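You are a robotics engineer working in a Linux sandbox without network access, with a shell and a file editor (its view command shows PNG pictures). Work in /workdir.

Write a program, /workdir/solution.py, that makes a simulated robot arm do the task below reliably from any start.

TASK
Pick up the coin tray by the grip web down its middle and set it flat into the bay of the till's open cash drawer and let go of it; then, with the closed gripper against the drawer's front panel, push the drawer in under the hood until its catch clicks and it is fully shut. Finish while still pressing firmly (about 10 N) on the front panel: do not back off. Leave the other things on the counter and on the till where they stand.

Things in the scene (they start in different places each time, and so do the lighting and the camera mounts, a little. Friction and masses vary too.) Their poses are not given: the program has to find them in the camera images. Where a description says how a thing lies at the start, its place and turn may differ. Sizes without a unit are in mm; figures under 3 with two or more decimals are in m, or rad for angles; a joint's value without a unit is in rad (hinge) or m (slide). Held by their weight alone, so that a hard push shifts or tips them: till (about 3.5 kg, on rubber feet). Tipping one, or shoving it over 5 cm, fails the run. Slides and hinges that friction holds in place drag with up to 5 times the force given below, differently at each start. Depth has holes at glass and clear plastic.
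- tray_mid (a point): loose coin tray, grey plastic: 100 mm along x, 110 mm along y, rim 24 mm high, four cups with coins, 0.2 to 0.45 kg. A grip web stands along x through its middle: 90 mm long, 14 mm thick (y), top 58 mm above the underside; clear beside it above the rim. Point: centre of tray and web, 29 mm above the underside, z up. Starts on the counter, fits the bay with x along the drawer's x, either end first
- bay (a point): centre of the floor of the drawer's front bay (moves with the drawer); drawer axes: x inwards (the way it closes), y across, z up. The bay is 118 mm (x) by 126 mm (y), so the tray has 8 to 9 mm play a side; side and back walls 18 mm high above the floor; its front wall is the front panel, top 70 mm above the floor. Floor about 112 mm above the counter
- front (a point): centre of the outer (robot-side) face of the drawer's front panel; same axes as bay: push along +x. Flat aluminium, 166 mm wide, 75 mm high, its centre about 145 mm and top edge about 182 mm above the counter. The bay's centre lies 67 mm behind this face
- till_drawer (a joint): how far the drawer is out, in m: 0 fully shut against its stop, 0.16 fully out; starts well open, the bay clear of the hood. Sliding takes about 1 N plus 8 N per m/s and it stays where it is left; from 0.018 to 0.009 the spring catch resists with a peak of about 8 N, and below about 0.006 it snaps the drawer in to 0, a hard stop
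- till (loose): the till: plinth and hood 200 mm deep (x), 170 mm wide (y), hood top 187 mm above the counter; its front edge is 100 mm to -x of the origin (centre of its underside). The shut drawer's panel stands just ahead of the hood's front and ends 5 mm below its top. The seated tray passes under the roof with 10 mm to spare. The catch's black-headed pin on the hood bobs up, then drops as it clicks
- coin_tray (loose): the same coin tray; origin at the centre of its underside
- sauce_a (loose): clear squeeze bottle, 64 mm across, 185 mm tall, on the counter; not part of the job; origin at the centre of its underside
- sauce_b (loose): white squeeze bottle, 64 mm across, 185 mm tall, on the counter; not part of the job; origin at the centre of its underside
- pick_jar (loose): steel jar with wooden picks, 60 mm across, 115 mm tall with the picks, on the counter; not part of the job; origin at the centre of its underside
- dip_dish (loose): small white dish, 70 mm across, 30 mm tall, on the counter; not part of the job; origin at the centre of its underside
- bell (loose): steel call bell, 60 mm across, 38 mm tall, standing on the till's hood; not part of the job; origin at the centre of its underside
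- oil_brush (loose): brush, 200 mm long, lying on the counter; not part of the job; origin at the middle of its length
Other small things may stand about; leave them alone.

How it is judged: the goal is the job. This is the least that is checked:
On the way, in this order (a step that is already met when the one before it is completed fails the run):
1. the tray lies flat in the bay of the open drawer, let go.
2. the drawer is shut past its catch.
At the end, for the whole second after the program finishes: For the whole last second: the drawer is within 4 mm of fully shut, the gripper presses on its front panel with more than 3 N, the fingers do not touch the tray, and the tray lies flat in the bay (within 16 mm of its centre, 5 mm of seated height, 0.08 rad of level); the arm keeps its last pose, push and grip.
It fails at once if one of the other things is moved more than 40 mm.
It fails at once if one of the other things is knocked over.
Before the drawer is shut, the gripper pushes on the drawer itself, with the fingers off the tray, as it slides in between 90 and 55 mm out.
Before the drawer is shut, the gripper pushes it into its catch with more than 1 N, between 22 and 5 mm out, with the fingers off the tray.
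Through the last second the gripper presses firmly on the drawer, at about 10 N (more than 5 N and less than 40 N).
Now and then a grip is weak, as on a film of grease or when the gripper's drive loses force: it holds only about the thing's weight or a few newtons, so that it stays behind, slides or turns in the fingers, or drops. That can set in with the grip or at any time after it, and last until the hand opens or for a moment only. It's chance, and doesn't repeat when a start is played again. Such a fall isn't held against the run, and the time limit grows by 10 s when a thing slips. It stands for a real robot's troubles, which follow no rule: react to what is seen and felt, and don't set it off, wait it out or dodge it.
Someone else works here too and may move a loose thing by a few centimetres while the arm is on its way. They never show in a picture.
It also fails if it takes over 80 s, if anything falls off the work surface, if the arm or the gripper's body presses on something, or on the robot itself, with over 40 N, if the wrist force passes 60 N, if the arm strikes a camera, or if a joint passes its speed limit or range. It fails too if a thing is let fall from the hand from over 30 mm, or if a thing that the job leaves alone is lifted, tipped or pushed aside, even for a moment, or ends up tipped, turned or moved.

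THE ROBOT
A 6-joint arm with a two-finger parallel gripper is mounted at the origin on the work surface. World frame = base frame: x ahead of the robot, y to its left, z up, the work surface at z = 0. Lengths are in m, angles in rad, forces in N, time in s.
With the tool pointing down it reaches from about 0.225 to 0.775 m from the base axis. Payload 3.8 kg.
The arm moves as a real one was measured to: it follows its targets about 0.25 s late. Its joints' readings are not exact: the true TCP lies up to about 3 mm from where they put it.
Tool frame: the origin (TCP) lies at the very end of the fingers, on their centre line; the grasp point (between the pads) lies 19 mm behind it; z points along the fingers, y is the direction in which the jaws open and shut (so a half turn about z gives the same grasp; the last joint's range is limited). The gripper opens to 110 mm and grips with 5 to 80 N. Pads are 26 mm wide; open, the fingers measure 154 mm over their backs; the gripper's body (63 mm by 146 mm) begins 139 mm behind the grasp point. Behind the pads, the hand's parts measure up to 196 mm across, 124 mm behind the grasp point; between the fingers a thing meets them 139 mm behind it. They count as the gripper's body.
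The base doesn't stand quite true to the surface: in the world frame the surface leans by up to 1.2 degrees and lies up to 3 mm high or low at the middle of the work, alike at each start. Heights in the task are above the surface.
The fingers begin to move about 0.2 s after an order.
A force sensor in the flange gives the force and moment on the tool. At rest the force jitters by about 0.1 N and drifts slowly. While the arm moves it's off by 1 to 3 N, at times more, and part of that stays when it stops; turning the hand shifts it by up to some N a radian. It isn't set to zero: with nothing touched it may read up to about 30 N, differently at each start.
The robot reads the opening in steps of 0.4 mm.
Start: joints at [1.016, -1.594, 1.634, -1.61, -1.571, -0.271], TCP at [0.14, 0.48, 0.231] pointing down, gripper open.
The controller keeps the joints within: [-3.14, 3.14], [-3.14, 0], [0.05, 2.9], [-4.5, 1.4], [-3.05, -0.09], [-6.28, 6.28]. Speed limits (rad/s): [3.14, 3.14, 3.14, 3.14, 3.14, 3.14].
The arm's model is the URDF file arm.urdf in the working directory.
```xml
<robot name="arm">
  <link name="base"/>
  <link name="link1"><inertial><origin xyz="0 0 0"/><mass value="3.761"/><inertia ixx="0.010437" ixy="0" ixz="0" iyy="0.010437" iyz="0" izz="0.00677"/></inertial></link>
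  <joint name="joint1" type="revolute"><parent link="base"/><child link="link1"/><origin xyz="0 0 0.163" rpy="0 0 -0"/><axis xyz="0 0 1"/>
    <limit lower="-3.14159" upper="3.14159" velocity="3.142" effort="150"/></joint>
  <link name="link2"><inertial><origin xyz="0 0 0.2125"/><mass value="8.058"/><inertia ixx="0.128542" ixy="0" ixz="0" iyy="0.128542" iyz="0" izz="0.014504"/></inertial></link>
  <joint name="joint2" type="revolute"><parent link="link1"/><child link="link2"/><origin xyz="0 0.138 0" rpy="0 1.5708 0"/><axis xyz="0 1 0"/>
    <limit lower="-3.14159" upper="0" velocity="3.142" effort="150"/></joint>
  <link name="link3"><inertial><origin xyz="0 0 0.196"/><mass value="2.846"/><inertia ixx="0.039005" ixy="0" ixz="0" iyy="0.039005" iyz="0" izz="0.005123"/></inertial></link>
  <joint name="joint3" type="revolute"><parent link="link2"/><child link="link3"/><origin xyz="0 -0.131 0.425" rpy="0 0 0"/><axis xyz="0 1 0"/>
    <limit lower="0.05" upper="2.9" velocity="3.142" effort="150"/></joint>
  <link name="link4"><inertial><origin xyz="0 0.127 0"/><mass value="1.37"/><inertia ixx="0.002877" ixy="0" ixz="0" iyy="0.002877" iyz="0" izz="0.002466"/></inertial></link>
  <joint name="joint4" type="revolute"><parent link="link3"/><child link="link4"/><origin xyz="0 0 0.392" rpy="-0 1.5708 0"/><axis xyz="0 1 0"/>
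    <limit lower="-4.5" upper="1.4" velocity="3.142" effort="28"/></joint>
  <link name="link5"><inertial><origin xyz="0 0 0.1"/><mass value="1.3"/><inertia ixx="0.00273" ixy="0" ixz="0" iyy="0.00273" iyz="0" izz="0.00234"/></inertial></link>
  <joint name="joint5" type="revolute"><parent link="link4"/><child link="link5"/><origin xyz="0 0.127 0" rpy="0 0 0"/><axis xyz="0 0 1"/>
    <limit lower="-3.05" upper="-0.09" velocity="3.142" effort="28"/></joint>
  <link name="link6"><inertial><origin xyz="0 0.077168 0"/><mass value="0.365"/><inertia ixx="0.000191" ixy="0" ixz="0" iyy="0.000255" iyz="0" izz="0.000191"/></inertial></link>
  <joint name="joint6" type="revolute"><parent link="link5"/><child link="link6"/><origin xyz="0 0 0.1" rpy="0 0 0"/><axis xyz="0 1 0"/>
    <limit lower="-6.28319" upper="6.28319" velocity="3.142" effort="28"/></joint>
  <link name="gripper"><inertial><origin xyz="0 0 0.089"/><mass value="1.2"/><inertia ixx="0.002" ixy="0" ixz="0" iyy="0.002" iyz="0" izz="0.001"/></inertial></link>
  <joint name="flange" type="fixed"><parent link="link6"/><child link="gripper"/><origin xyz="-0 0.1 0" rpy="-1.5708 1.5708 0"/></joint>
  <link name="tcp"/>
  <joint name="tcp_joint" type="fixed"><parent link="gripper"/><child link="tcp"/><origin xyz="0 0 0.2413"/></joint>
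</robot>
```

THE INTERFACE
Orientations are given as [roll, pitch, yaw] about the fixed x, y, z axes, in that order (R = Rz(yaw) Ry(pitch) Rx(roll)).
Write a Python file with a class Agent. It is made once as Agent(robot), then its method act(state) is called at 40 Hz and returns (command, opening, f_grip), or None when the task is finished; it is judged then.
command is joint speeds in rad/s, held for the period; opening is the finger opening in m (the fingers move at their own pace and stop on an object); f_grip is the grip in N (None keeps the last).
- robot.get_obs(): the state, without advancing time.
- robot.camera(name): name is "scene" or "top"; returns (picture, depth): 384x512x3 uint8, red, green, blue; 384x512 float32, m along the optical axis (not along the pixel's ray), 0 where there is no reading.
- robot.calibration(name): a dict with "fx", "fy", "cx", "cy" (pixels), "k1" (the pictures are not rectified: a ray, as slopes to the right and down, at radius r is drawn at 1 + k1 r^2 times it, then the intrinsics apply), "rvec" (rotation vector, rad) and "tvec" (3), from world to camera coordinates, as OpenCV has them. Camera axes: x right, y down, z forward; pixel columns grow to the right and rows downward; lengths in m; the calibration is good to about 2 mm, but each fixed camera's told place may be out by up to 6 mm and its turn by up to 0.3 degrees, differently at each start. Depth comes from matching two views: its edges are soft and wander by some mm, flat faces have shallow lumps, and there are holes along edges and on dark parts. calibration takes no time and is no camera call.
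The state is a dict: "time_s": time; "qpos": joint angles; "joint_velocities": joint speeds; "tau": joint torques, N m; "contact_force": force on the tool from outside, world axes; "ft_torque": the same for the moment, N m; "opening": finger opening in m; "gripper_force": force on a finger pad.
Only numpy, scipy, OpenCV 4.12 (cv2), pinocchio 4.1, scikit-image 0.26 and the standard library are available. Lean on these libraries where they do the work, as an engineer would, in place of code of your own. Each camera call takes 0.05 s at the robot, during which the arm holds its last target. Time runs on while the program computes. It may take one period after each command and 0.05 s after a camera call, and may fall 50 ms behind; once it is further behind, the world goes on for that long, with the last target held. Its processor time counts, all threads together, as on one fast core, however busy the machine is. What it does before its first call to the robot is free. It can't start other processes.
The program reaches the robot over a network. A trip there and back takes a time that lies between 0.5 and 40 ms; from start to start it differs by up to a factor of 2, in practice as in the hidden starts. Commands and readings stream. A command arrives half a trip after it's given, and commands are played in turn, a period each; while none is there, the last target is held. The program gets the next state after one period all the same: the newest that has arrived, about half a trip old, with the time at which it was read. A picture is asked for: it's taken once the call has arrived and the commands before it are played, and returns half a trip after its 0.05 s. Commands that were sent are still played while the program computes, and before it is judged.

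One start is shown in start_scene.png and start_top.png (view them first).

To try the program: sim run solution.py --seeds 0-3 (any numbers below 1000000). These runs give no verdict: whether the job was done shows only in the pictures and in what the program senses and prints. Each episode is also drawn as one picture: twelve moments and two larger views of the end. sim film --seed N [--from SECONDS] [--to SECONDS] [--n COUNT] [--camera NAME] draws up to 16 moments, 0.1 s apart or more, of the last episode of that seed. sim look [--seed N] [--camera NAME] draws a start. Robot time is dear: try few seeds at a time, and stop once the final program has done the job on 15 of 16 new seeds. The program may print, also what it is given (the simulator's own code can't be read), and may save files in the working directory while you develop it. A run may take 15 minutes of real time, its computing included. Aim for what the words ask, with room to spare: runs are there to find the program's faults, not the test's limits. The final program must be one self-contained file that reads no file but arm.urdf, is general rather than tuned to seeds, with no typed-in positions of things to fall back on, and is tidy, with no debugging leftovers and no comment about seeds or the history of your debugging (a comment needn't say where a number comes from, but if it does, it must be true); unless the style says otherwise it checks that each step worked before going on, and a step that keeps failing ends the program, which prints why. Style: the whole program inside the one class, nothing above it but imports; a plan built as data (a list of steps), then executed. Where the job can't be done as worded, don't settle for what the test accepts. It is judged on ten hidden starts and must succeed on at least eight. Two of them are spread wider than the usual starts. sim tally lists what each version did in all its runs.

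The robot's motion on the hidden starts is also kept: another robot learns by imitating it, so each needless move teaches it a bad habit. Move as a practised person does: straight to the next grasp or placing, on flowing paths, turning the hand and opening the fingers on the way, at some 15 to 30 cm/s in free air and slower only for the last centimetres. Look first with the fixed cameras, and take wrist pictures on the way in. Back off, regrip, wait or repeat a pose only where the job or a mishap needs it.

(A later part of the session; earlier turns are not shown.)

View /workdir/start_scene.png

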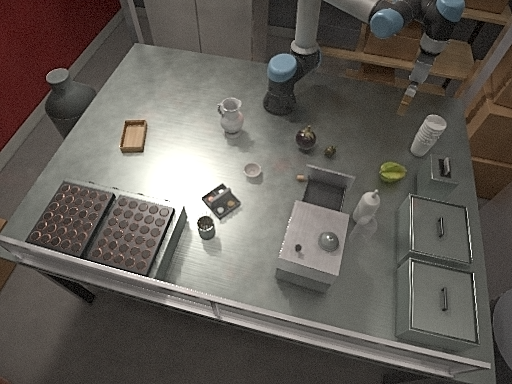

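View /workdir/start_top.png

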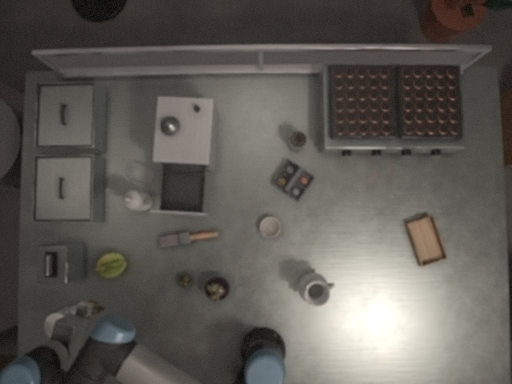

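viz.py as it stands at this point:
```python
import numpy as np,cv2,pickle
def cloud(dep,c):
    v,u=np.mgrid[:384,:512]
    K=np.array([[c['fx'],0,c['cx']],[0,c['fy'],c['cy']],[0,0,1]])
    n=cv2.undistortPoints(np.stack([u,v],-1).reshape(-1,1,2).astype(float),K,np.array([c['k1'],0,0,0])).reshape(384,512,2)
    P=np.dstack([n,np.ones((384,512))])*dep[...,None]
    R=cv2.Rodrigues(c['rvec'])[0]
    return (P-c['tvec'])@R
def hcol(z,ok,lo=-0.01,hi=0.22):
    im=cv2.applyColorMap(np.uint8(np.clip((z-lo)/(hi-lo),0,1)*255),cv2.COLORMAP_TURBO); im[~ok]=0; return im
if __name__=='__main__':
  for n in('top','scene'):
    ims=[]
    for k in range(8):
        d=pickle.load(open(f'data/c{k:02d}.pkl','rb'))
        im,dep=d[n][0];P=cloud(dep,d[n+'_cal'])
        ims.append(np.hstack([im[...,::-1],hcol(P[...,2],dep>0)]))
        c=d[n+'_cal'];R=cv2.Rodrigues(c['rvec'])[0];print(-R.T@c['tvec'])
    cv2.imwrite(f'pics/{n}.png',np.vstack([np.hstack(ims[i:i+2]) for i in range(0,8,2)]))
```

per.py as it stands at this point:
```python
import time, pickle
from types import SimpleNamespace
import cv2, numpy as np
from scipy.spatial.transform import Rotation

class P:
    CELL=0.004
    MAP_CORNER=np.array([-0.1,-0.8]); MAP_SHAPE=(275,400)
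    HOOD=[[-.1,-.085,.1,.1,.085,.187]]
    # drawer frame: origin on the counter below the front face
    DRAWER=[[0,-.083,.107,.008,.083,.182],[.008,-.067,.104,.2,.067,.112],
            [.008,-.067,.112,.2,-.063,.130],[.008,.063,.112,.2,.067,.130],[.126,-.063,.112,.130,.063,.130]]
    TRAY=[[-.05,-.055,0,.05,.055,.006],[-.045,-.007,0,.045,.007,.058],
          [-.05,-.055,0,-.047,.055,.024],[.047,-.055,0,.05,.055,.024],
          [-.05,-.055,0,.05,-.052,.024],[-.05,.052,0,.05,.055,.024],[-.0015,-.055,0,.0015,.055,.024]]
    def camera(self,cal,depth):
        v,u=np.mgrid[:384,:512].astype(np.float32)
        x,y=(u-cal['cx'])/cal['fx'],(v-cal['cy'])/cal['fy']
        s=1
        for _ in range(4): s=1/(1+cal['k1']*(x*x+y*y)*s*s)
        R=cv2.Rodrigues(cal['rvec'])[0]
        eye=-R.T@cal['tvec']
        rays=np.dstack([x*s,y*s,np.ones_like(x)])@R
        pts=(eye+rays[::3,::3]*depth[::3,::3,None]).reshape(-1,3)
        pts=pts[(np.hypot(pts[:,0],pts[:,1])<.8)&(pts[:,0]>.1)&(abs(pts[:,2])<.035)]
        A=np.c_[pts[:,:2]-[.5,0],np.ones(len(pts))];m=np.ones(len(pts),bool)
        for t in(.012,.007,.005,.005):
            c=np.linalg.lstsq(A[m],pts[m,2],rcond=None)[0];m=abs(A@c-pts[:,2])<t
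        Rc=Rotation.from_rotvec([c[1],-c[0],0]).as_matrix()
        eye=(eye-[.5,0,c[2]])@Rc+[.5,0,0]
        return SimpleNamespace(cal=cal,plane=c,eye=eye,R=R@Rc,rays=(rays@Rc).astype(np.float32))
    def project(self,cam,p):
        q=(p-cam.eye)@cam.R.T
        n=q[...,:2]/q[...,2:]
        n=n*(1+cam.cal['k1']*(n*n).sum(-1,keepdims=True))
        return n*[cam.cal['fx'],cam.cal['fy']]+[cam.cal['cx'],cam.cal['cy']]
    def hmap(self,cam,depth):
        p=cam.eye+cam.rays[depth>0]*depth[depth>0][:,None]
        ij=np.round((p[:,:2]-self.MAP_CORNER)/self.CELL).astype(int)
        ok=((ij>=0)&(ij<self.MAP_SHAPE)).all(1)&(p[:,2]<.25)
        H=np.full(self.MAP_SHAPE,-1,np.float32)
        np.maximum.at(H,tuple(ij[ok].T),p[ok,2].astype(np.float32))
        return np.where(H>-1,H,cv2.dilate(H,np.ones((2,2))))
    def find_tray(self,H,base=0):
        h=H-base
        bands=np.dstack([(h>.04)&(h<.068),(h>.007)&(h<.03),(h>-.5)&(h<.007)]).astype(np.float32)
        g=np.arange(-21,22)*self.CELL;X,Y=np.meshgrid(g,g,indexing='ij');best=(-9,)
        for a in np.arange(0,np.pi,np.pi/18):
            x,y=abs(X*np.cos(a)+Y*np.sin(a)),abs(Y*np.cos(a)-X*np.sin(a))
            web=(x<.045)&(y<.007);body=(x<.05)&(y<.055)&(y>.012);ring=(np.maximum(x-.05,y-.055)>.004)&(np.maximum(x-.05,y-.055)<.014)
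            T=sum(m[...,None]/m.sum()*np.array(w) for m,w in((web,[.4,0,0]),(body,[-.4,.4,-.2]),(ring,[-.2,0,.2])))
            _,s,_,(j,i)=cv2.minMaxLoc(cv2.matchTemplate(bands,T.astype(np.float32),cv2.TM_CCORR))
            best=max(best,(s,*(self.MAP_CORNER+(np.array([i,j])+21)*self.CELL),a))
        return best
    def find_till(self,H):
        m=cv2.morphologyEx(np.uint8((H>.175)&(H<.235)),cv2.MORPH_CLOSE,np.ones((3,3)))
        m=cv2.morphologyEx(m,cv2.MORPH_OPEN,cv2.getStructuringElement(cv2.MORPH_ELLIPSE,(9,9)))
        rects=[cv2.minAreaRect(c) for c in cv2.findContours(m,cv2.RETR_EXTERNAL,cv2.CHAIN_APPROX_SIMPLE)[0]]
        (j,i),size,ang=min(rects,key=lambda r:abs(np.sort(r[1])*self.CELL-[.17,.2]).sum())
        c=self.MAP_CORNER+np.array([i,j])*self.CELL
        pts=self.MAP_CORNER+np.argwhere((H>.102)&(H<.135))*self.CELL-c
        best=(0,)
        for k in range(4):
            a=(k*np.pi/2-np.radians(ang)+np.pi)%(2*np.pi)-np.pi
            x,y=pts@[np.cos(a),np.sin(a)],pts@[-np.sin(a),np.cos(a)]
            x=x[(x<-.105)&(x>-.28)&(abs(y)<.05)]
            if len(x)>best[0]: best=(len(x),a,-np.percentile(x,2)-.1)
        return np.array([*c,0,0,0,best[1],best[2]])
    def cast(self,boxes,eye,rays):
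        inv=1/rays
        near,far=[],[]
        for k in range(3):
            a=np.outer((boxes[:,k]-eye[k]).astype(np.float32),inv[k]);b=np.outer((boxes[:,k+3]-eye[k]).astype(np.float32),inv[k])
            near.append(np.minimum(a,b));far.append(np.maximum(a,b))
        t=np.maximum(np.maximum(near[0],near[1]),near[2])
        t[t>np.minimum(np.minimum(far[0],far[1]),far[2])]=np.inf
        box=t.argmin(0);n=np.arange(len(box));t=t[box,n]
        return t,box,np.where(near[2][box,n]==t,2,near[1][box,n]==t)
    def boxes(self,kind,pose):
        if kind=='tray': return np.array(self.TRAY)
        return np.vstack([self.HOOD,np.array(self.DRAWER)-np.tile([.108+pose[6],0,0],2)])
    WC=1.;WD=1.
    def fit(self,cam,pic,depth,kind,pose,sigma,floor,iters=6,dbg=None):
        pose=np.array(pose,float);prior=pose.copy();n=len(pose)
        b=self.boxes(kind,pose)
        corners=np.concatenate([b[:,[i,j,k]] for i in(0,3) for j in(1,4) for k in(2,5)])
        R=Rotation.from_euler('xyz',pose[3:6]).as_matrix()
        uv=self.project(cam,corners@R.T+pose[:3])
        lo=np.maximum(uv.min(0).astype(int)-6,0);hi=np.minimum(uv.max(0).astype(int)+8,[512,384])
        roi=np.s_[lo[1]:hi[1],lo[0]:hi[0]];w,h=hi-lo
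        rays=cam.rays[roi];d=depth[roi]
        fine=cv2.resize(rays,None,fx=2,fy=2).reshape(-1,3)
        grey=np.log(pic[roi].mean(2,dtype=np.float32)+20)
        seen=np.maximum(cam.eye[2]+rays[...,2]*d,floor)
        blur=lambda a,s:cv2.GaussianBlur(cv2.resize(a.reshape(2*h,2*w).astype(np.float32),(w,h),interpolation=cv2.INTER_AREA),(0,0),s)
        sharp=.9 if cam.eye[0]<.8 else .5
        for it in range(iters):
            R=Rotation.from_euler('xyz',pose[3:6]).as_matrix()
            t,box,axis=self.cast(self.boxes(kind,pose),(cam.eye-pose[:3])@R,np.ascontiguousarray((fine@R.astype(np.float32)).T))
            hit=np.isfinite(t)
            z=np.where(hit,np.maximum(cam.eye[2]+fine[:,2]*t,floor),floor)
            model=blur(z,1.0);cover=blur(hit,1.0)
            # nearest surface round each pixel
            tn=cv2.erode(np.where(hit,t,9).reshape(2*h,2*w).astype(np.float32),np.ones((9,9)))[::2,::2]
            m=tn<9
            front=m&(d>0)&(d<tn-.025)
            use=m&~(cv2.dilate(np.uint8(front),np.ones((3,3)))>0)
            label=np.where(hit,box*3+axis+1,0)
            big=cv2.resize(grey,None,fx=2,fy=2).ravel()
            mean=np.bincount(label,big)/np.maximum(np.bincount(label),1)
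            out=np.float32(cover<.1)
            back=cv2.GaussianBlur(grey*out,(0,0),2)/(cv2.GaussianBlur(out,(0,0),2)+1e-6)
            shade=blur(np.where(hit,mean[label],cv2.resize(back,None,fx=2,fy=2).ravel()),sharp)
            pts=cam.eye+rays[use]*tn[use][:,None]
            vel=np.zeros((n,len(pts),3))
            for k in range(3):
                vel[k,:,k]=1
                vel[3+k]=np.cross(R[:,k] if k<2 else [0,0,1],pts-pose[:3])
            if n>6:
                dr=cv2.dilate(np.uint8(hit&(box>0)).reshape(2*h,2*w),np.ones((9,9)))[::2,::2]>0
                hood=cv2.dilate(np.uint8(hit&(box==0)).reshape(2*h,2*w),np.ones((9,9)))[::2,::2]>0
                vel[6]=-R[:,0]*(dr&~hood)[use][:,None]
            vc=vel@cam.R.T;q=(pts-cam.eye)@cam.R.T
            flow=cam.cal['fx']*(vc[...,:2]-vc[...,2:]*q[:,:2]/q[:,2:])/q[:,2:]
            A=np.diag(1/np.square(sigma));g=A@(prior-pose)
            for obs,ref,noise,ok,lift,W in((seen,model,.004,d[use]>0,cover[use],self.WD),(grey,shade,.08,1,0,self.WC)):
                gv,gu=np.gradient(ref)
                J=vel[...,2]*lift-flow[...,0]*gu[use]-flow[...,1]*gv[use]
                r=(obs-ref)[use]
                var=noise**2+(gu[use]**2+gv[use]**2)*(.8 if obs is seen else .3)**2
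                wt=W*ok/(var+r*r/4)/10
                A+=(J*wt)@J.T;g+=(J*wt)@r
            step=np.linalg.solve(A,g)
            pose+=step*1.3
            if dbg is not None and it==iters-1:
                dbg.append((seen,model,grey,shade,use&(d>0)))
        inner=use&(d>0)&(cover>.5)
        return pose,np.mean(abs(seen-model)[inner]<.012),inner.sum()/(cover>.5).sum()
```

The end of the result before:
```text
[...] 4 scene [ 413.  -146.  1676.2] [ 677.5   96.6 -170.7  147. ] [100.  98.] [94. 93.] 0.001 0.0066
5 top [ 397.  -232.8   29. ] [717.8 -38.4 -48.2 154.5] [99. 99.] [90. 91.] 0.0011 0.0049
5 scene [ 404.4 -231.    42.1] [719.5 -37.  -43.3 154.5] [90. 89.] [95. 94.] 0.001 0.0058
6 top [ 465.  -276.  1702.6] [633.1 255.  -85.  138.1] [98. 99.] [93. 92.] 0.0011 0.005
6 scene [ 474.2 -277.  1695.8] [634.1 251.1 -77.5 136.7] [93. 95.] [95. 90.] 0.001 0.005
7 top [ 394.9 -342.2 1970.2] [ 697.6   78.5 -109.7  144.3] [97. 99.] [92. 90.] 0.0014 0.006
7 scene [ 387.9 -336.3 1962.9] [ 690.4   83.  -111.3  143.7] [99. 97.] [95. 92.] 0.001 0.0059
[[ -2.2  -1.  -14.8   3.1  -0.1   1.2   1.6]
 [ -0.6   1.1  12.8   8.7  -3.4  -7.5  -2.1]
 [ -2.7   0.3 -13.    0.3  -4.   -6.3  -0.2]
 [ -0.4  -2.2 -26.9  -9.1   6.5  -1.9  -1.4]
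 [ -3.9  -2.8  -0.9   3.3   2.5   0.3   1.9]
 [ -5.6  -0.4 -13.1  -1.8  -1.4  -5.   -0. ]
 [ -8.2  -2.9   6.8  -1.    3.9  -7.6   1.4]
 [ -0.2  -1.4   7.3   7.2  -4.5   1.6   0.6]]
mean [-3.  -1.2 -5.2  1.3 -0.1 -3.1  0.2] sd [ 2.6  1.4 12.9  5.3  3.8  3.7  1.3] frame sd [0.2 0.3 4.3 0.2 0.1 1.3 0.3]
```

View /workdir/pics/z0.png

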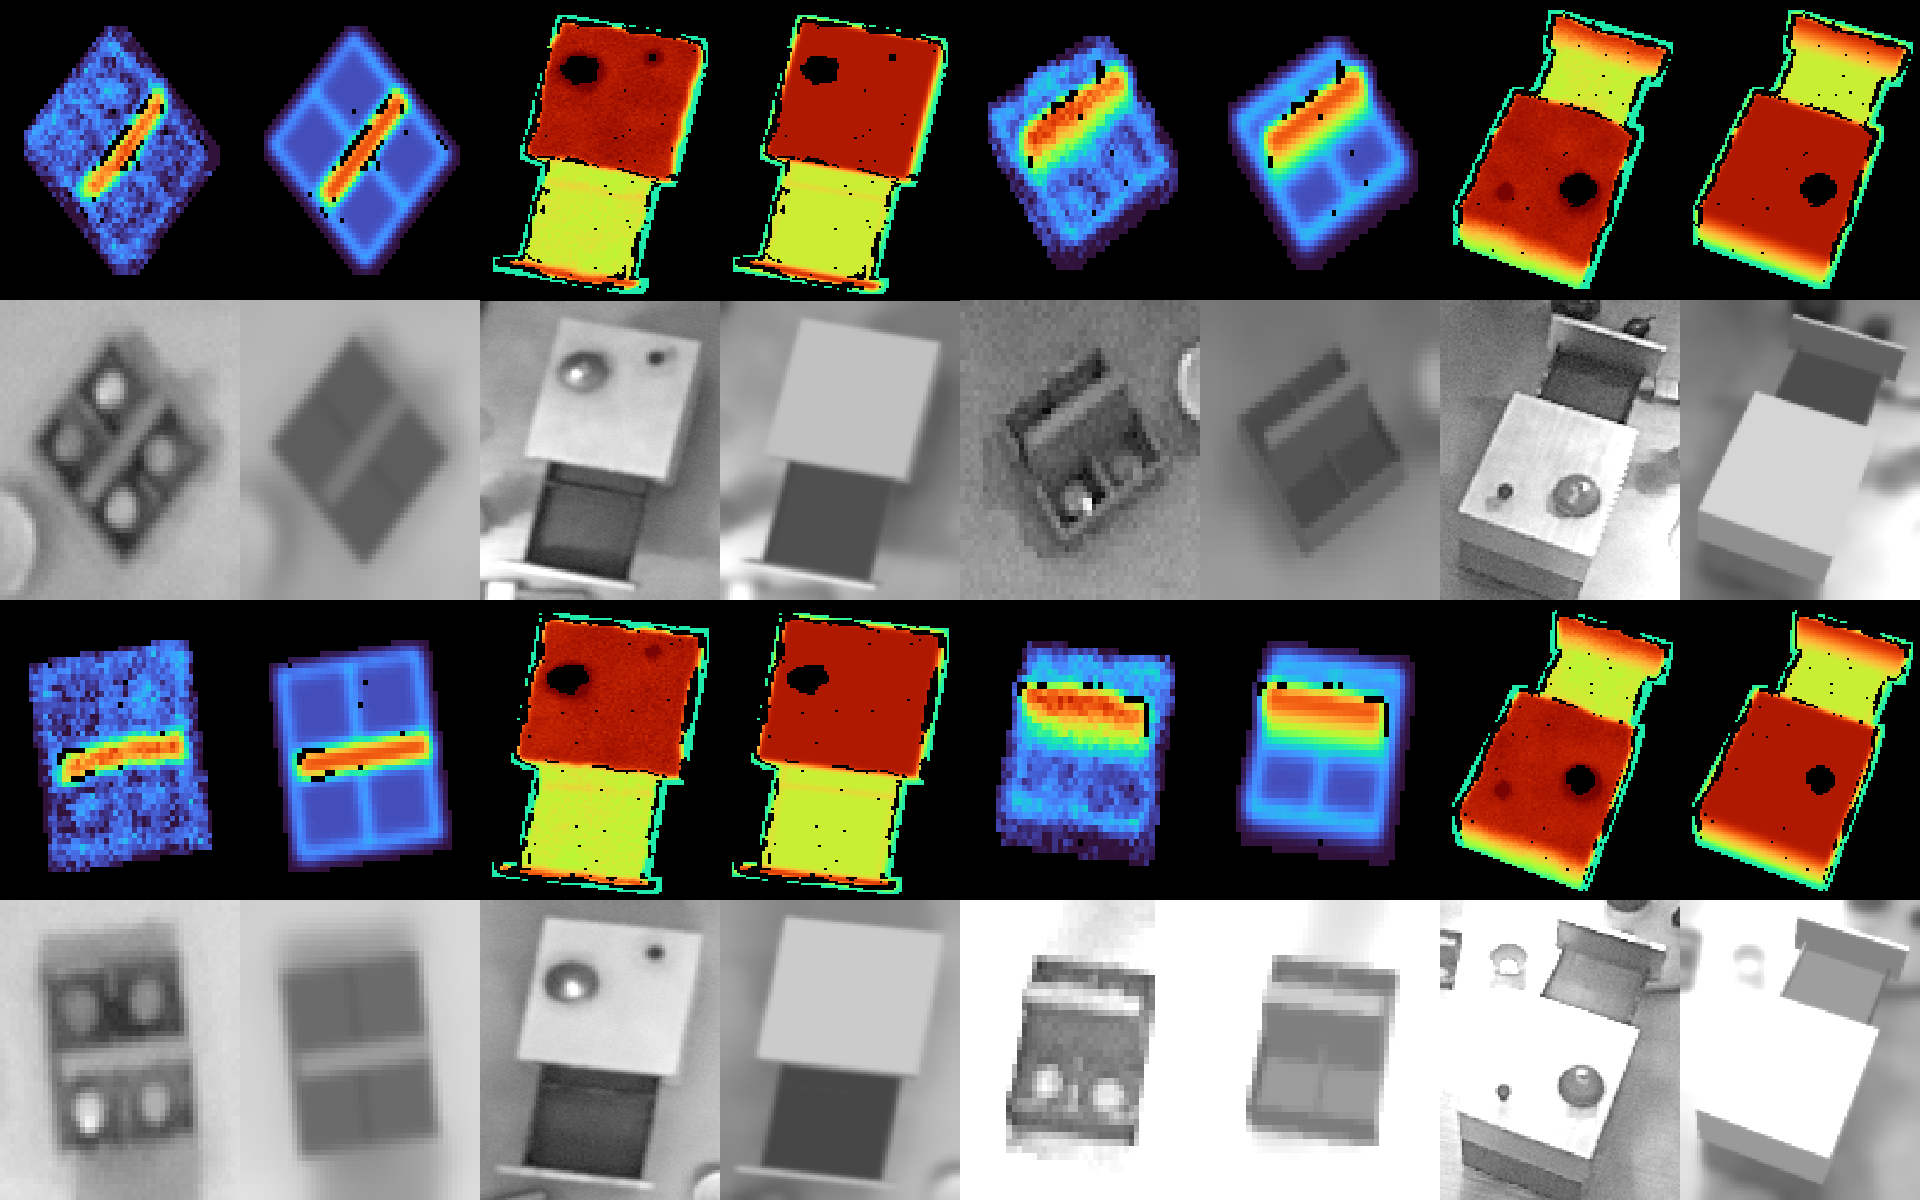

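```bash
cd /workdir; cat > t3.py <<'E'
from per import *
from viz import hcol
np.set_printoptions(suppress=True,linewidth=200,precision=1)
p=P();res=pickle.load(open('res.pkl','rb'))
def ortho(cam,img,pose,z,ext,off=0):
    g=np.arange(-ext,ext+1)*.001;X,Y=np.meshgrid(g+off,g,indexing='ij')
    R=Rotation.from_euler('xyz',pose[3:6]).as_matrix()
    uv=p.project(cam,np.dstack([X,Y,X*0+z])@R.T+pose[:3]).astype(np.float32)
    return cv2.remap(img,uv[...,0],uv[...,1],cv2.INTER_CUBIC)
T=[];Hh=[];D=[];D2=[];S=[]
for k in range(8):
    d=pickle.load(open(f'data/c{k:02d}.pkl','rb'));cam,a,b=res[k,'top']
    im=np.mean([f[0] for f in d['top']],0).astype(np.float32)[...,::-1].copy()
    T.append(ortho(cam,im,a,.015,70))
    for f in d['top']:
        h=cam.eye[2]+cam.rays[...,2]*f[1];h[f[1]==0]=np.nan;Hh.append(ortho(cam,h.astype(np.float32),a,.015,70))
    D.append(ortho(cam,im,b,.182,140,-.108-b[6]+.12));D2.append(ortho(cam,im,b,.125,140,-.108-b[6]+.12))
    cam,a,b=res[k,'scene'];im=np.mean([f[0] for f in d['scene']],0).astype(np.float32)[...,::-1].copy();S.append(ortho(cam,im,b,.182,140,-.108-b[6]+.12))
Hm=np.nanmedian(Hh,0);print(Hm[15:130:5,15:130:5]*1e3)
print('panel top',np.mean(D,0).mean(2)[10:40,90:190].mean(1));print('panel scene',np.mean(S,0).mean(2)[10:40,90:190].mean(1))
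f=lambda x,s:cv2.resize(np.uint8(np.clip(x*1.5,0,255)),(s,s))
cv2.imwrite('pics/z0.png',np.vstack([np.hstack([f(t,250) for t in T]),np.hstack([f(np.mean(T,0),500),f(np.mean(D,0),500),f(np.mean(D2,0),500),f(np.mean(S,0),500)])]))
g=np.mean(T,0).mean(2);print(g[15:71:3,15:71:3])
E
python3 t3.py
```

View /workdir/pics/z0.png

```text
[[ 1.6  5.5  4.9  2.1  2.5  3.1  2.6  4.5  5.7  6.8 11.2 10.9  9.4  5.2  5.4  5.4  4.   4.1  4.8  5.8  4.4  3.9  3.9]
 [ 4.9  9.9  9.5  9.7  8.  10.2 10.2 10.9 11.7 21.8 29.2 33.5 34.6 20.3  9.8  8.   9.7  8.8 10.7 10.9 11.4 11.2  8.6]
 [ 9.  12.3 11.3  9.4 11.  11.2  9.  11.5 13.7 31.4 44.8 50.7 43.  22.3 11.4  7.   8.6  7.   8.9  6.8  8.5 11.5  9.7]
 [ 9.3  8.9  6.9  5.6  6.4  5.4  5.5  6.5  9.4 30.3 51.8 55.8 45.6 21.4  7.4  4.9  5.1  5.8  4.4  4.7  5.9  8.2  7.5]
 [ 9.9  7.8  6.7  5.   7.7  8.   6.   5.7  6.7 35.1 48.9 53.3 46.  18.7  4.5  4.6  4.4  4.6  4.6  4.2  4.   8.   7.4]
 [ 8.9  8.5  5.9  7.8 10.8 13.2 10.6  8.7  7.4 28.8 53.  52.5 42.9 16.8  5.2  5.   8.3  8.4  6.5  3.5  4.7  7.2  7.6]
 [ 9.1  9.   6.5 10.5 13.5 14.9 12.2 11.4  8.9 23.8 49.2 50.3 43.4 15.3  6.   6.6  8.   8.2  7.3  5.9  4.5  7.2  8.3]
 [ 8.2  8.2  7.   9.2 13.1 13.6 13.5  9.   7.2 20.1 47.8 51.1 37.3 11.6  5.1  7.5  9.  10.1  7.6  7.2  4.5  8.2  7.9]
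 [ 8.   9.   5.8  5.7  9.7 11.2 10.5  8.8  7.8 20.9 48.8 50.1 36.  10.8  3.7  6.   6.6  7.9  7.3  5.4  5.2  8.3  8.3]
 [ 7.1  7.7  5.8  6.   5.7  7.5  7.9  5.7  6.7 20.8 47.6 50.9 38.5 10.9  5.3  4.5  5.6  6.6  5.7  4.   5.4  7.7  9.4]
 [ 8.7 10.7  9.5  8.8  8.8  9.6  7.8  8.   8.8 21.9 45.4 49.5 37.9 16.1  5.5  5.1  7.4  5.8  6.1  6.1  7.8  8.8  9.3]
 [11.4 11.8  9.9  9.5 10.5 10.1  9.3  9.1 10.3 25.4 48.7 50.2 39.2 14.3  9.7  8.6  7.4  7.5  8.9  8.2 10.1 11.7 10.3]
 [ 9.3 10.1  7.5  6.1  7.1  6.4  7.   7.4  8.6 23.3 48.3 49.  35.8 11.3  4.2  4.3  4.9  6.4  6.1  5.7  8.1 10.2  9.8]
 [ 8.8  8.3  4.8  3.2  5.3  6.6  5.   3.9  7.7 19.3 48.8 51.  34.   9.3  3.1  4.2  4.6  4.7  4.9  5.5  4.8  9.4  9.3]
 [ 9.6  6.5  6.   4.5  5.3  7.7  7.   6.7  5.2 19.2 46.9 51.6 35.2 12.8  5.2  5.9  8.3  9.6  7.5  5.8  6.1  9.7  8.5]
 [10.7  8.7  5.4  6.3  9.7  8.1  8.2  8.   7.6 17.7 44.8 50.6 38.9 13.1  7.9  8.8 12.3 12.5 10.4  6.9  6.4  8.8  8. ]
 [10.   9.8  5.   6.3  7.1  9.2  8.   7.7  6.3 15.1 41.  51.5 37.8 12.5  8.   9.4 13.7 12.4 11.8  9.5  5.6  9.8  9.2]
 [10.5  8.5  5.7  5.3  8.4  7.   7.7  6.2  5.5 13.9 39.3 48.  29.3 14.2  9.9 10.6 11.4 12.9 10.3  5.9  7.   9.3  8.3]
 [11.7  8.3  5.8  5.7  5.7  5.3  6.7  5.4  3.9 12.8 34.3 47.  40.8  8.6  5.8  6.1  8.8  9.5  6.8  5.9  5.1  9.6  7.8]
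 [11.1  9.5  6.4  6.9  6.8  5.5  5.9  8.5  6.6 15.2 27.2 37.4 34.9 12.9  5.1  6.8  7.8  7.3  6.5  4.9  7.6  9.7  8.8]
 [11.1 12.1 10.6 10.2  9.7 10.  10.4 10.4 12.8 12.4 23.2 28.8 20.8 13.2 10.   9.   9.8  8.9  7.7  7.6  8.2 10.   8.2]
 [ 9.7 10.2 10.6  8.9  8.2  8.1  7.3  8.8  8.9 11.1 11.3 11.7  8.7  9.8  8.3  6.1  9.2  8.3  7.7  9.3  9.4  8.6  5.8]
 [ 3.2  4.1  4.2  3.8  3.5  1.5  2.8  2.2  2.6  3.1  1.8  2.7  2.3  2.4  1.7  1.   1.3  3.4  4.1  3.4  4.4  4.1  2.3]]
panel top [112.9 112.8 112.8 113.  114.  116.2 120.  125.6 132.6 140.2 147.6 153.8 157.9 159.1 157.2 152.  142.8 130.2 115.3  98.7  82.4  68.1  56.8  49.6  46.3  45.4  45.7  46.8  48.   49. ]
panel scene [114.3 113.2 111.6 109.5 107.6 106.8 108.2 112.8 120.6 131.2 143.5 156.2 168.3 178.4 185.7 189.3 188.6 183.  171.8 154.8 133.  109.2  87.   69.5  59.2  56.6  59.7  65.1  70.2  73.6]
[[112.1 108.9 105.5 102.5 100.4  99.5  99.2  98.8  99.1  99.   98.2  97.   96.2  95.3  95.6  95.6  96.   97.2  98. ]
 [107.7 103.  100.3  98.3  96.6  95.3  93.6  92.9  93.2  93.1  92.3  89.9  87.   86.4  86.   86.9  90.   93.6  95.7]
 [ 99.9  93.4  89.3  87.1  86.5  85.5  83.9  82.5  80.8  80.5  80.5  77.4  75.5  74.5  74.5  78.3  85.3  91.7  95.6]
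 [ 93.8  83.1  74.   71.   69.8  69.1  67.5  64.9  64.3  65.1  64.1  62.3  61.1  61.4  64.3  71.2  82.7  91.9  97. ]
 [ 90.3  76.5  64.6  59.5  59.1  57.8  55.7  54.8  53.7  54.4  54.1  53.8  54.2  56.2  60.6  69.1  81.8  93.2  97.8]
 [ 89.7  75.1  62.4  58.2  58.1  55.6  53.9  54.1  56.1  56.5  56.7  56.3  55.4  57.3  62.2  70.4  83.2  93.9  97.6]
 [ 89.3  76.   63.1  59.9  60.1  58.7  60.4  66.1  70.8  72.4  69.9  63.3  58.5  58.4  62.4  71.6  83.9  94.7  98.1]
 [ 89.3  75.9  64.2  60.5  61.4  66.4  76.5  86.6  94.   95.4  89.7  77.5  63.4  57.4  60.2  70.4  84.2  94.9  98.5]
 [ 88.8  75.8  64.2  61.1  65.8  77.7  92.9 105.  111.5 111.8 105.6  92.1  72.6  58.7  57.9  68.8  84.6  95.4  98.8]
 [ 88.5  75.3  63.9  62.1  72.6  89.5 105.1 115.2 118.2 117.6 113.2 102.3  82.9  63.2  57.5  68.1  84.2  95.5  98.5]
 [ 88.7  75.5  63.8  64.2  77.9  96.  111.1 118.  120.  118.6 115.2 106.5  89.3  67.8  58.3  67.9  83.7  95.1  99. ]
 [ 89.1  76.   63.8  64.   77.6  95.9 110.1 117.3 118.6 118.1 114.7 107.8  91.5  69.1  57.6  66.8  83.9  95.5  99.7]
 [ 88.9  75.6  61.9  60.2  71.4  87.9 105.  114.8 118.3 117.3 112.9 104.   87.2  66.6  56.5  65.3  81.9  94.8  99.4]
 [ 88.7  74.8  60.4  55.4  62.1  77.8  95.5 109.4 116.1 114.8 107.6  95.   76.8  59.2  54.7  64.6  81.7  94.3  99.3]
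 [ 87.7  73.4  59.1  53.9  56.   64.7  79.5  96.  104.3 102.   92.6  77.9  61.9  52.6  54.2  64.8  82.7  94.6  99.4]
 [ 86.6  72.7  59.6  53.6  52.3  53.9  62.7  74.8  81.7  80.   70.   57.8  49.8  48.5  53.6  65.1  81.9  94.4  98. ]
 [ 86.9  73.2  61.6  56.6  53.8  52.9  55.1  59.2  61.9  60.5  54.4  48.6  46.6  48.2  53.   65.3  81.5  94.4  98. ]
 [ 87.8  76.4  68.6  65.9  65.   64.3  63.6  63.1  62.3  59.7  57.4  54.1  52.7  53.3  58.3  68.7  82.4  94.3  98.1]
 [ 89.7  80.7  75.4  74.9  76.   77.3  76.4  74.6  72.   68.9  65.9  62.3  59.8  59.5  63.9  73.4  84.7  94.7  98.6]]
```

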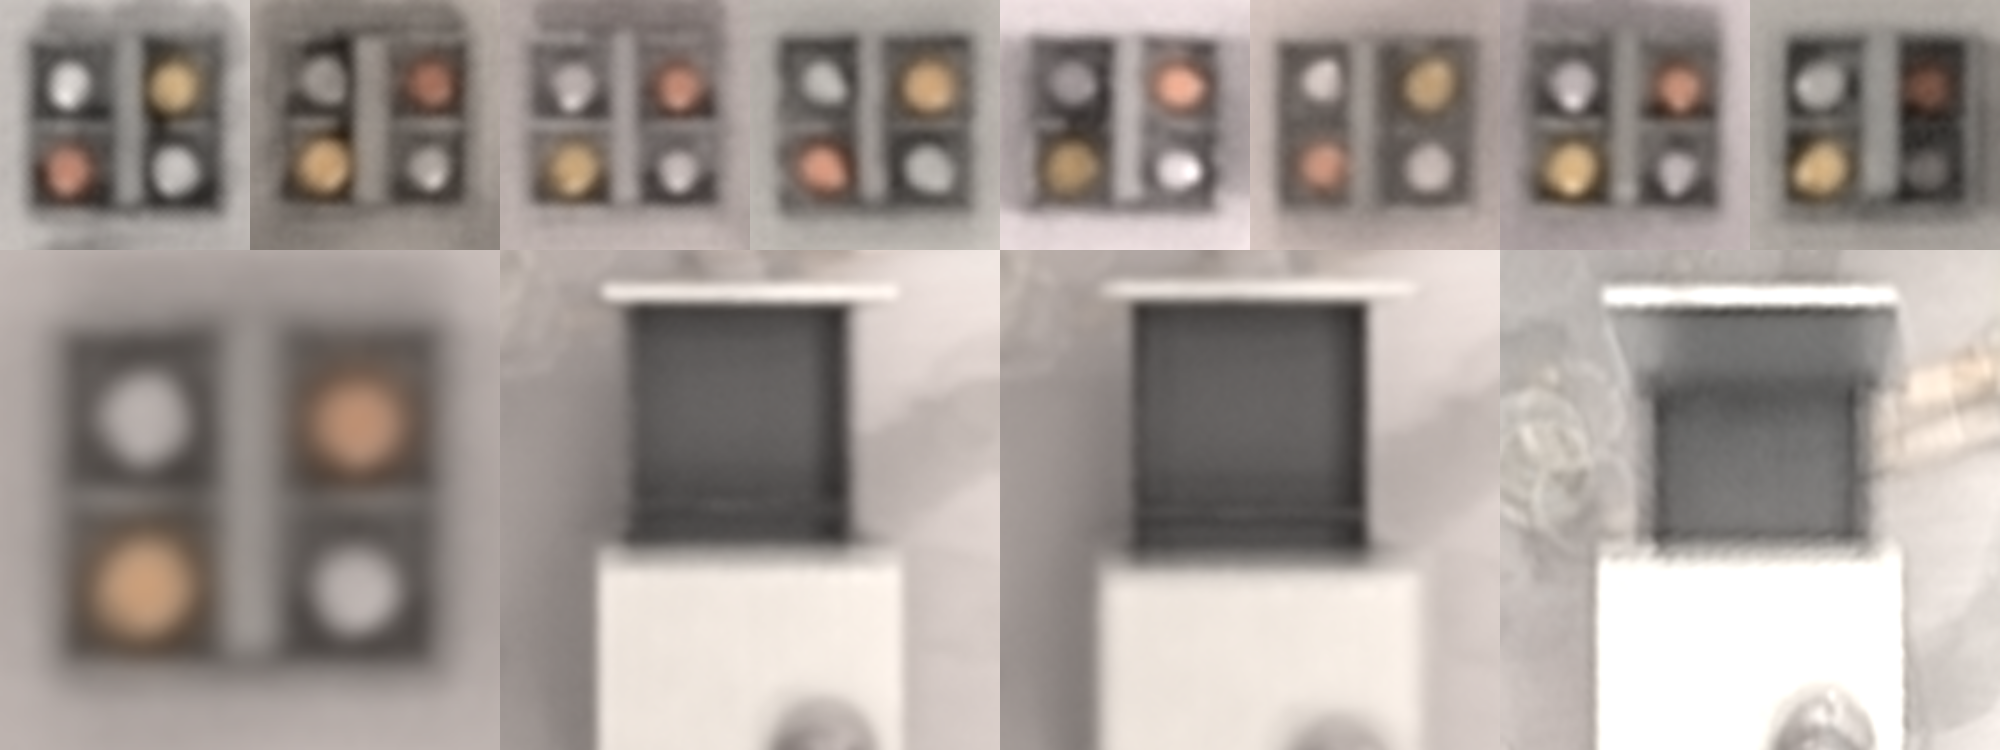

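```bash
cd /workdir; cat > solution.py <<'E'
from types import SimpleNamespace

import cv2
import numpy as np
import pinocchio as pin
from scipy.spatial.transform import Rotation


class Agent:
    """Seats the coin tray in the till's drawer, then pushes the drawer shut.

    Poses are [x, y, z, roll, pitch, yaw] in the counter frame, whose z = 0 is the leaning counter.
    A hand pose with zero angles points down and has its jaws along y. The till's pose has a
    seventh entry: how far the drawer is out. Steps are generators that yield once per period.
    """

    DT = 0.025
    UP = np.array([0, 0, 1.0, 0, 0, 0])
    MID = np.array([0.5, 0, 0])     # where each counter plane is anchored

    # Shapes, as boxes [x0, y0, z0, x1, y1, z1]. The drawer's x starts at its front face.
    HOOD = [[-.1, -.085, .1, .1, .085, .187]]
    DRAWER = [[0, -.083, .107, .008, .083, .182], [.008, -.067, .104, .2, .067, .112],
              [.008, -.067, .112, .2, -.063, .13], [.008, .063, .112, .2, .067, .13],
              [.126, -.063, .112, .13, .063, .13]]
    TRAY = [[-.05, -.055, 0, .05, .055, .004], [-.045, -.007, 0, .045, .007, .058],
            [-.05, -.055, 0, -.047, .055, .024], [.047, -.055, 0, .05, .055, .024],
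            [-.05, -.055, 0, .05, -.052, .024], [-.05, .052, 0, .05, .055, .024],
            [-.0015, -.055, 0, .0015, .055, .022]] + [
            [x - .011, y - .011, 0, x + .011, y + .011, .012] for x in (-.0235, .0235) for y in (-.0295, .0295)]
    SHUT_FACE = -0.108      # x of the shut drawer's face in the till's frame
    BAY_DEPTH = 0.067       # from the face to the bay's centre
    BAY_FLOOR = 0.112
    GRIP_HEIGHT = 0.031     # fingertips above the tray's underside

    CELL = 0.004            # height map
    MAP_CORNER = np.array([-0.1, -0.8])
    MAP_SHAPE = (275, 400)

    def __init__(self, robot):
        self.robot = robot
        self.model = pin.buildModelFromUrdf("arm.urdf")
        self.data = self.model.createData()
        self.tcp = self.model.getFrameId("tcp")
        self.counter = pin.SE3.Identity()
        self.state = self.q = self.rest = None
        self.moves = []
        self.clock = 0.0
        self.opening, self.grip = 0.11, 30.0
        self.cameras = {}
        self.job = self.execute()

    def act(self, state):
        self.state = state
        if self.q is None:
            self.q = np.array(state["qpos"], float)
        try:
            next(self.job)
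        except StopIteration:
            return None
        self.clock += self.DT
        return self.track(), self.opening, self.grip

    def execute(self):
        self.survey()
        tray = self.tray
        yaw = self.rest[5]
        final = self.till[5]
        opts = [(abs(a - yaw) + abs(self.near(final, a) - a), a) for a in self.near(tray[5], yaw) + np.pi * np.arange(-1, 2)]
        a = min(opts)[1]
        goal = np.array([*tray[:2], 0.23, 0, 0, a])
        self.opening = 0.05
        self.move(goal - self.goal(), 2.8)
        self.move(self.UP * (self.GRIP_HEIGHT - .23), 1.4, delay=2.4)
        yield from self.wait(2.6)
        self.look("scene"); self.look("top")
        yield from self.wait(self.left() + .5)
        self.look("scene")
        self.opening = 0
        yield from self.wait(1.2)
        self.look("scene")
        bay = self.on_till(self.SHUT_FACE - self.till[6] + self.BAY_DEPTH, .235, self.near(final, a))
        self.move(self.UP * (.235 - self.GRIP_HEIGHT), 1.2)
        self.move(bay - self.goal(), 1.7, delay=0.9)
        yield from self.wait(self.left() - .4)
        self.look("scene")
        yield from self.wait(self.left())
        self.look("scene")
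        yield from self.wait(.6)
        self.look("scene"); self.look("top")
        self.move(self.UP * (self.BAY_FLOOR + self.GRIP_HEIGHT + .028 - .235), .8)
        yield from self.wait(1.2)
        self.look("scene")
        f0 = self.force()
        self.move(self.UP * -.04, 5, ramp=.1)
        while self.left() > 0 and (self.force() - f0)[2] < 4:
            yield
        self.halt()
        yield from self.wait(.8)
        self.look("scene")
        self.opening = .04
        yield from self.wait(.8)
        self.move(self.UP * .065, .8)
        sign = np.cos(bay[5] - final)
        p = self.on_till(self.SHUT_FACE - self.till[6] - .04, self.goal()[2], bay[5]); p[4] = -.3 * sign
        self.move(p - self.goal(), 1, delay=.6)
        self.move(self.UP * (.148 - p[2]), .7, delay=1.4)
        yield from self.wait(1)
        self.opening = 0
        yield from self.wait(self.left() + .5)
        self.look("scene"); self.look("top")
        d = np.array([np.cos(final), np.sin(final), 0, 0, 0, 0])
        self.move(d * (self.till[6] + .04 - .013 - .028), 2)
        yield from self.wait(self.left() + .3)
        self.move(d * .04, 7, ramp=.1)
        yield from self.wait(3.7)
        f0 = self.force()
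        while self.left() > 0 and (self.force() - f0) @ d[:3] > -3:
            yield
        self.halt()
        yield from self.wait(1.5)
        self.move(d * .0003, .05, ramp=.02)
        yield from self.wait(1.)
        self.look("scene")

    # ------------------------------------------------------------------ motion

    def hand_pose(self, q):
        pin.framesForwardKinematics(self.model, self.data, np.asarray(q, float))
        hand = self.counter.actInv(self.data.oMf[self.tcp])
        return np.r_[hand.translation, pin.rpy.matrixToRpy(hand.rotation @ np.diag([1.0, -1, -1]))]

    def force(self):
        return np.array(self.state["contact_force"]) @ self.counter.rotation

    @staticmethod
    def near(yaw, other):
        return other + (yaw - other + np.pi / 2) % np.pi - np.pi / 2

    def on_till(self, x, z, yaw):
        a = self.till[5]
        return np.array([self.till[0] + x * np.cos(a), self.till[1] + x * np.sin(a), z, 0, 0, yaw])

    @staticmethod
    def progress(t, duration, ramp):
        def run_up(t):
            u = np.clip(t / ramp, 0, 1)
            return ramp * (u ** 3 - u ** 4 / 2) + np.maximum(t - ramp, 0)
        return (run_up(t) - run_up(t - duration + ramp)) / (duration - ramp)

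    def move(self, delta, duration, delay=0.0, ramp=0.5):
        self.moves.append((delta, self.clock + delay, duration, min(ramp, duration / 2)))

    def target(self):
        return self.rest + sum(d * self.progress(self.clock - t, span, ramp) for d, t, span, ramp in self.moves)

    def goal(self):
        return self.rest + sum(m[0] for m in self.moves)

    def left(self):
        return max([0] + [t + span - self.clock for _, t, span, _ in self.moves])

    def halt(self):
        self.rest, self.moves = self.target(), []

    def wait(self, seconds):
        for _ in range(round(seconds / self.DT)):
            yield

    def track(self):
        pose = self.target()
        want = self.counter * pin.SE3(pin.rpy.rpyToMatrix(pose[3:]) @ np.diag([1.0, -1, -1]), pose[:3])
        q = self.q.copy()
        for _ in range(2):
            jac = pin.computeFrameJacobian(self.model, self.data, q, self.tcp)
            error = pin.log6(self.data.oMf[self.tcp].actInv(want)).vector
            q += np.linalg.solve(jac.T @ jac + 1e-5 * np.eye(6), jac.T @ error)
        speed = (q - self.q) / self.DT
        speed /= max(1, abs(speed).max() / 2.2)
        self.q = self.q + speed * self.DT
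        return speed

    # ------------------------------------------------------------------ vision

    def survey(self):
        views = [self.look(name) for name in ("top", "scene")]
        plane = np.mean([v.camera.plane for v in views], axis=0)
        plane[2] = np.clip(plane[2], -0.003, 0.003)
        self.counter = self.plane_frame(plane)
        self.rest = self.hand_pose(self.q)
        heights = np.maximum(*[self.height_map(v) for v in views])
        s, x, y, a = self.find_tray(heights)
        till = self.find_till(heights)
        self.tray = np.mean([self.fit(v, np.array([x, y, 0, 0, 0, a]), [.02, .02, 1e-4, 1e-4, 1e-4, .3], 0)[0] for v in views], 0)
        self.till = np.mean([self.fit(v, till, [.02, .02, 1e-4, 1e-4, 1e-4, .3, .02], .07)[0] for v in views], 0)
        print(s, self.tray, self.till, self.rest)

    def look(self, name):
        picture, depth = self.robot.camera(name)
        if name not in self.cameras:
            self.cameras[name] = self.level_camera(self.robot.calibration(name), depth)
        return SimpleNamespace(camera=self.cameras[name], picture=picture, depth=depth, name=name)

    def plane_frame(self, plane):
        turn = pin.exp3(np.array([plane[1], -plane[0], 0]))
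        return pin.SE3(turn, self.MID + [0, 0, plane[2]] - turn @ self.MID)

    def level_camera(self, cal, depth):
        v, u = np.indices(depth.shape, np.float32)
        x, y = (u - cal["cx"]) / cal["fx"], (v - cal["cy"]) / cal["fy"]
        scale = 1
        for _ in range(4):
            scale = 1 / (1 + cal["k1"] * (x * x + y * y) * scale * scale)
        rays = np.dstack([x * scale, y * scale, np.ones_like(x)])
        pose = pin.SE3(cv2.Rodrigues(np.asarray(cal["rvec"], float))[0], np.asarray(cal["tvec"], float)).inverse()
        points = (rays[::3, ::3] * depth[::3, ::3, None]).reshape(-1, 3) @ pose.rotation.T + pose.translation
        points = points[(np.hypot(*points.T[:2]) < 0.8) & (points[:, 0] > 0.1) & (abs(points[:, 2]) < 0.035)]
        terms = np.c_[points[:, :2] - self.MID[:2], np.ones(len(points))]
        flat = np.ones(len(points), bool)
        for band in (0.012, 0.007, 0.005, 0.005):
            plane = np.linalg.lstsq(terms[flat], points[flat, 2], rcond=None)[0]
            flat = abs(terms @ plane - points[:, 2]) < band
        pose = self.plane_frame(plane).actInv(pose)
        return SimpleNamespace(cal=cal, plane=plane, eye=pose.translation.copy(), axes=pose.rotation.copy(),
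                               rays=(rays @ pose.rotation.T).astype(np.float32))

    def project(self, camera, points):
        cal, local = camera.cal, (points - camera.eye) @ camera.axes
        slope = local[:, :2] / local[:, 2:]
        slope *= 1 + cal["k1"] * (slope ** 2).sum(1, keepdims=True)
        return slope * [cal["fx"], cal["fy"]] + [cal["cx"], cal["cy"]]

    def height_map(self, view):
        seen = view.depth > 0
        points = view.camera.eye + view.camera.rays[seen] * view.depth[seen][:, None]
        cells = np.round((points[:, :2] - self.MAP_CORNER) / self.CELL).astype(int)
        keep = ((cells >= 0) & (cells < self.MAP_SHAPE)).all(1) & (points[:, 2] < 0.25)
        heights = np.full(self.MAP_SHAPE, -1, np.float32)
        np.maximum.at(heights, tuple(cells[keep].T), points[keep, 2].astype(np.float32))
        return np.where(heights > -1, heights, cv2.dilate(heights, np.ones((2, 2))))
E
python3 - <<'E'
s=open('/workdir/per.py').read()
t=s[s.index('    def find_tray'):s.index('    def boxes')]+s[s.index('    def boxes'):]
t=t.replace("def fit(self,cam,pic,depth,kind,pose,sigma,floor,iters=6,dbg=None):","def fit(self,view,pose,sigma,floor,iters=6,dbg=None):\n        cam,pic,depth=view.camera,view.picture,view.depth;kind='tray' if len(pose)==6 else 'till'").replace("cam.R.T","cam.axes")
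open('/workdir/solution.py','a').write('\n'+t)
E
cat > devtail.py <<'E'


import pickle as _pk, os as _os, time as _tm
_Base = Agent
class Agent(_Base):
    def __init__(s, robot):
        super().__init__(robot); s.LOG=[]; s.PICS=[]
    def look(s, name):
        v=super().look(name); st=s.robot.get_obs()
        s.PICS.append(dict(name=name,pic=v.picture,depth=v.depth,cal=v.camera.cal,before=s.state,after=st,step=getattr(s,'step',None)))
        return v
    def act(s, st):
        t=_tm.process_time()
        out=super().act(st)
        s.LOG.append(dict(st=st,q=s.q.copy(),tgt=s.target(),hand=s.hand_pose(st['qpos']),out=out,cpu=_tm.process_time()-t,step=getattr(s,'step',None)))
        if out is None or st['time_s']>78:
            name='logs/%d_%d.pkl'%(_tm.time(),_os.getpid()); name='logs/r%03d_%d.pkl'%(len(_os.listdir('logs')),abs(s.LOG[0]['st']['contact_force'][0])*1000)
            _pk.dump(dict(log=s.LOG,pics=s.PICS,tray=getattr(s,'tray',None),till=getattr(s,'till',None),counter=s.counter.homogeneous),open(name,'wb')); print('log',name)
        return out
E
mkdir -p logs; cat solution.py devtail.py > dev.py; sim run dev.py --seeds 0-1
```

```text
seed 0: stopped at 4.19 s: the force at the wrist passed 60 N (4.19 s, 0.4 s of it while the program computed)
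  peaks (forces smoothed over 0.04 s; joint_speed as a share of its limit): {'wrist_N': 147.94, 'joint_speed': 0.7}
  printed:
    0.8370698094367981 [ 4.88275871e-01 -1.90739626e-01 -1.19006717e-05  1.96867729e-07
      2.21943686e-07  2.37949905e+00] [ 6.38472713e-01  1.50687414e-01  1.38486346e-04 -1.97991501e-07
      6.98967704e-06 -1.97365205e-01  1.50854428e-01] [ 0.13997754  0.47548091  0.23735757 -0.00538538  0.01865544 -1.85463454]
seed 1: stopped at 4.16 s: the force at the wrist passed 60 N (4.16 s, 0.41 s of it while the program computed)
  peaks (forces smoothed over 0.04 s; joint_speed as a share of its limit): {'wrist_N': 99.62, 'joint_speed': 0.69}
  printed:
    0.8399044871330261 [ 5.19830394e-01 -1.90790702e-01 -4.14051720e-06  5.00247957e-07
      2.70565835e-07  1.57224103e+00] [ 7.25374351e-01  1.22695877e-01 -5.46880082e-05  2.99090400e-06
     -1.10986779e-06  1.83314461e-01  1.40812694e-01] [ 0.14052866  0.47592384  0.24083693 -0.0070182   0.01592067 -1.85465217]
seed 0 drawn, picture: /workdir/pics/film_10_0.png
seed 1 drawn, picture: /workdir/pics/film_10_1.png
2 run
```

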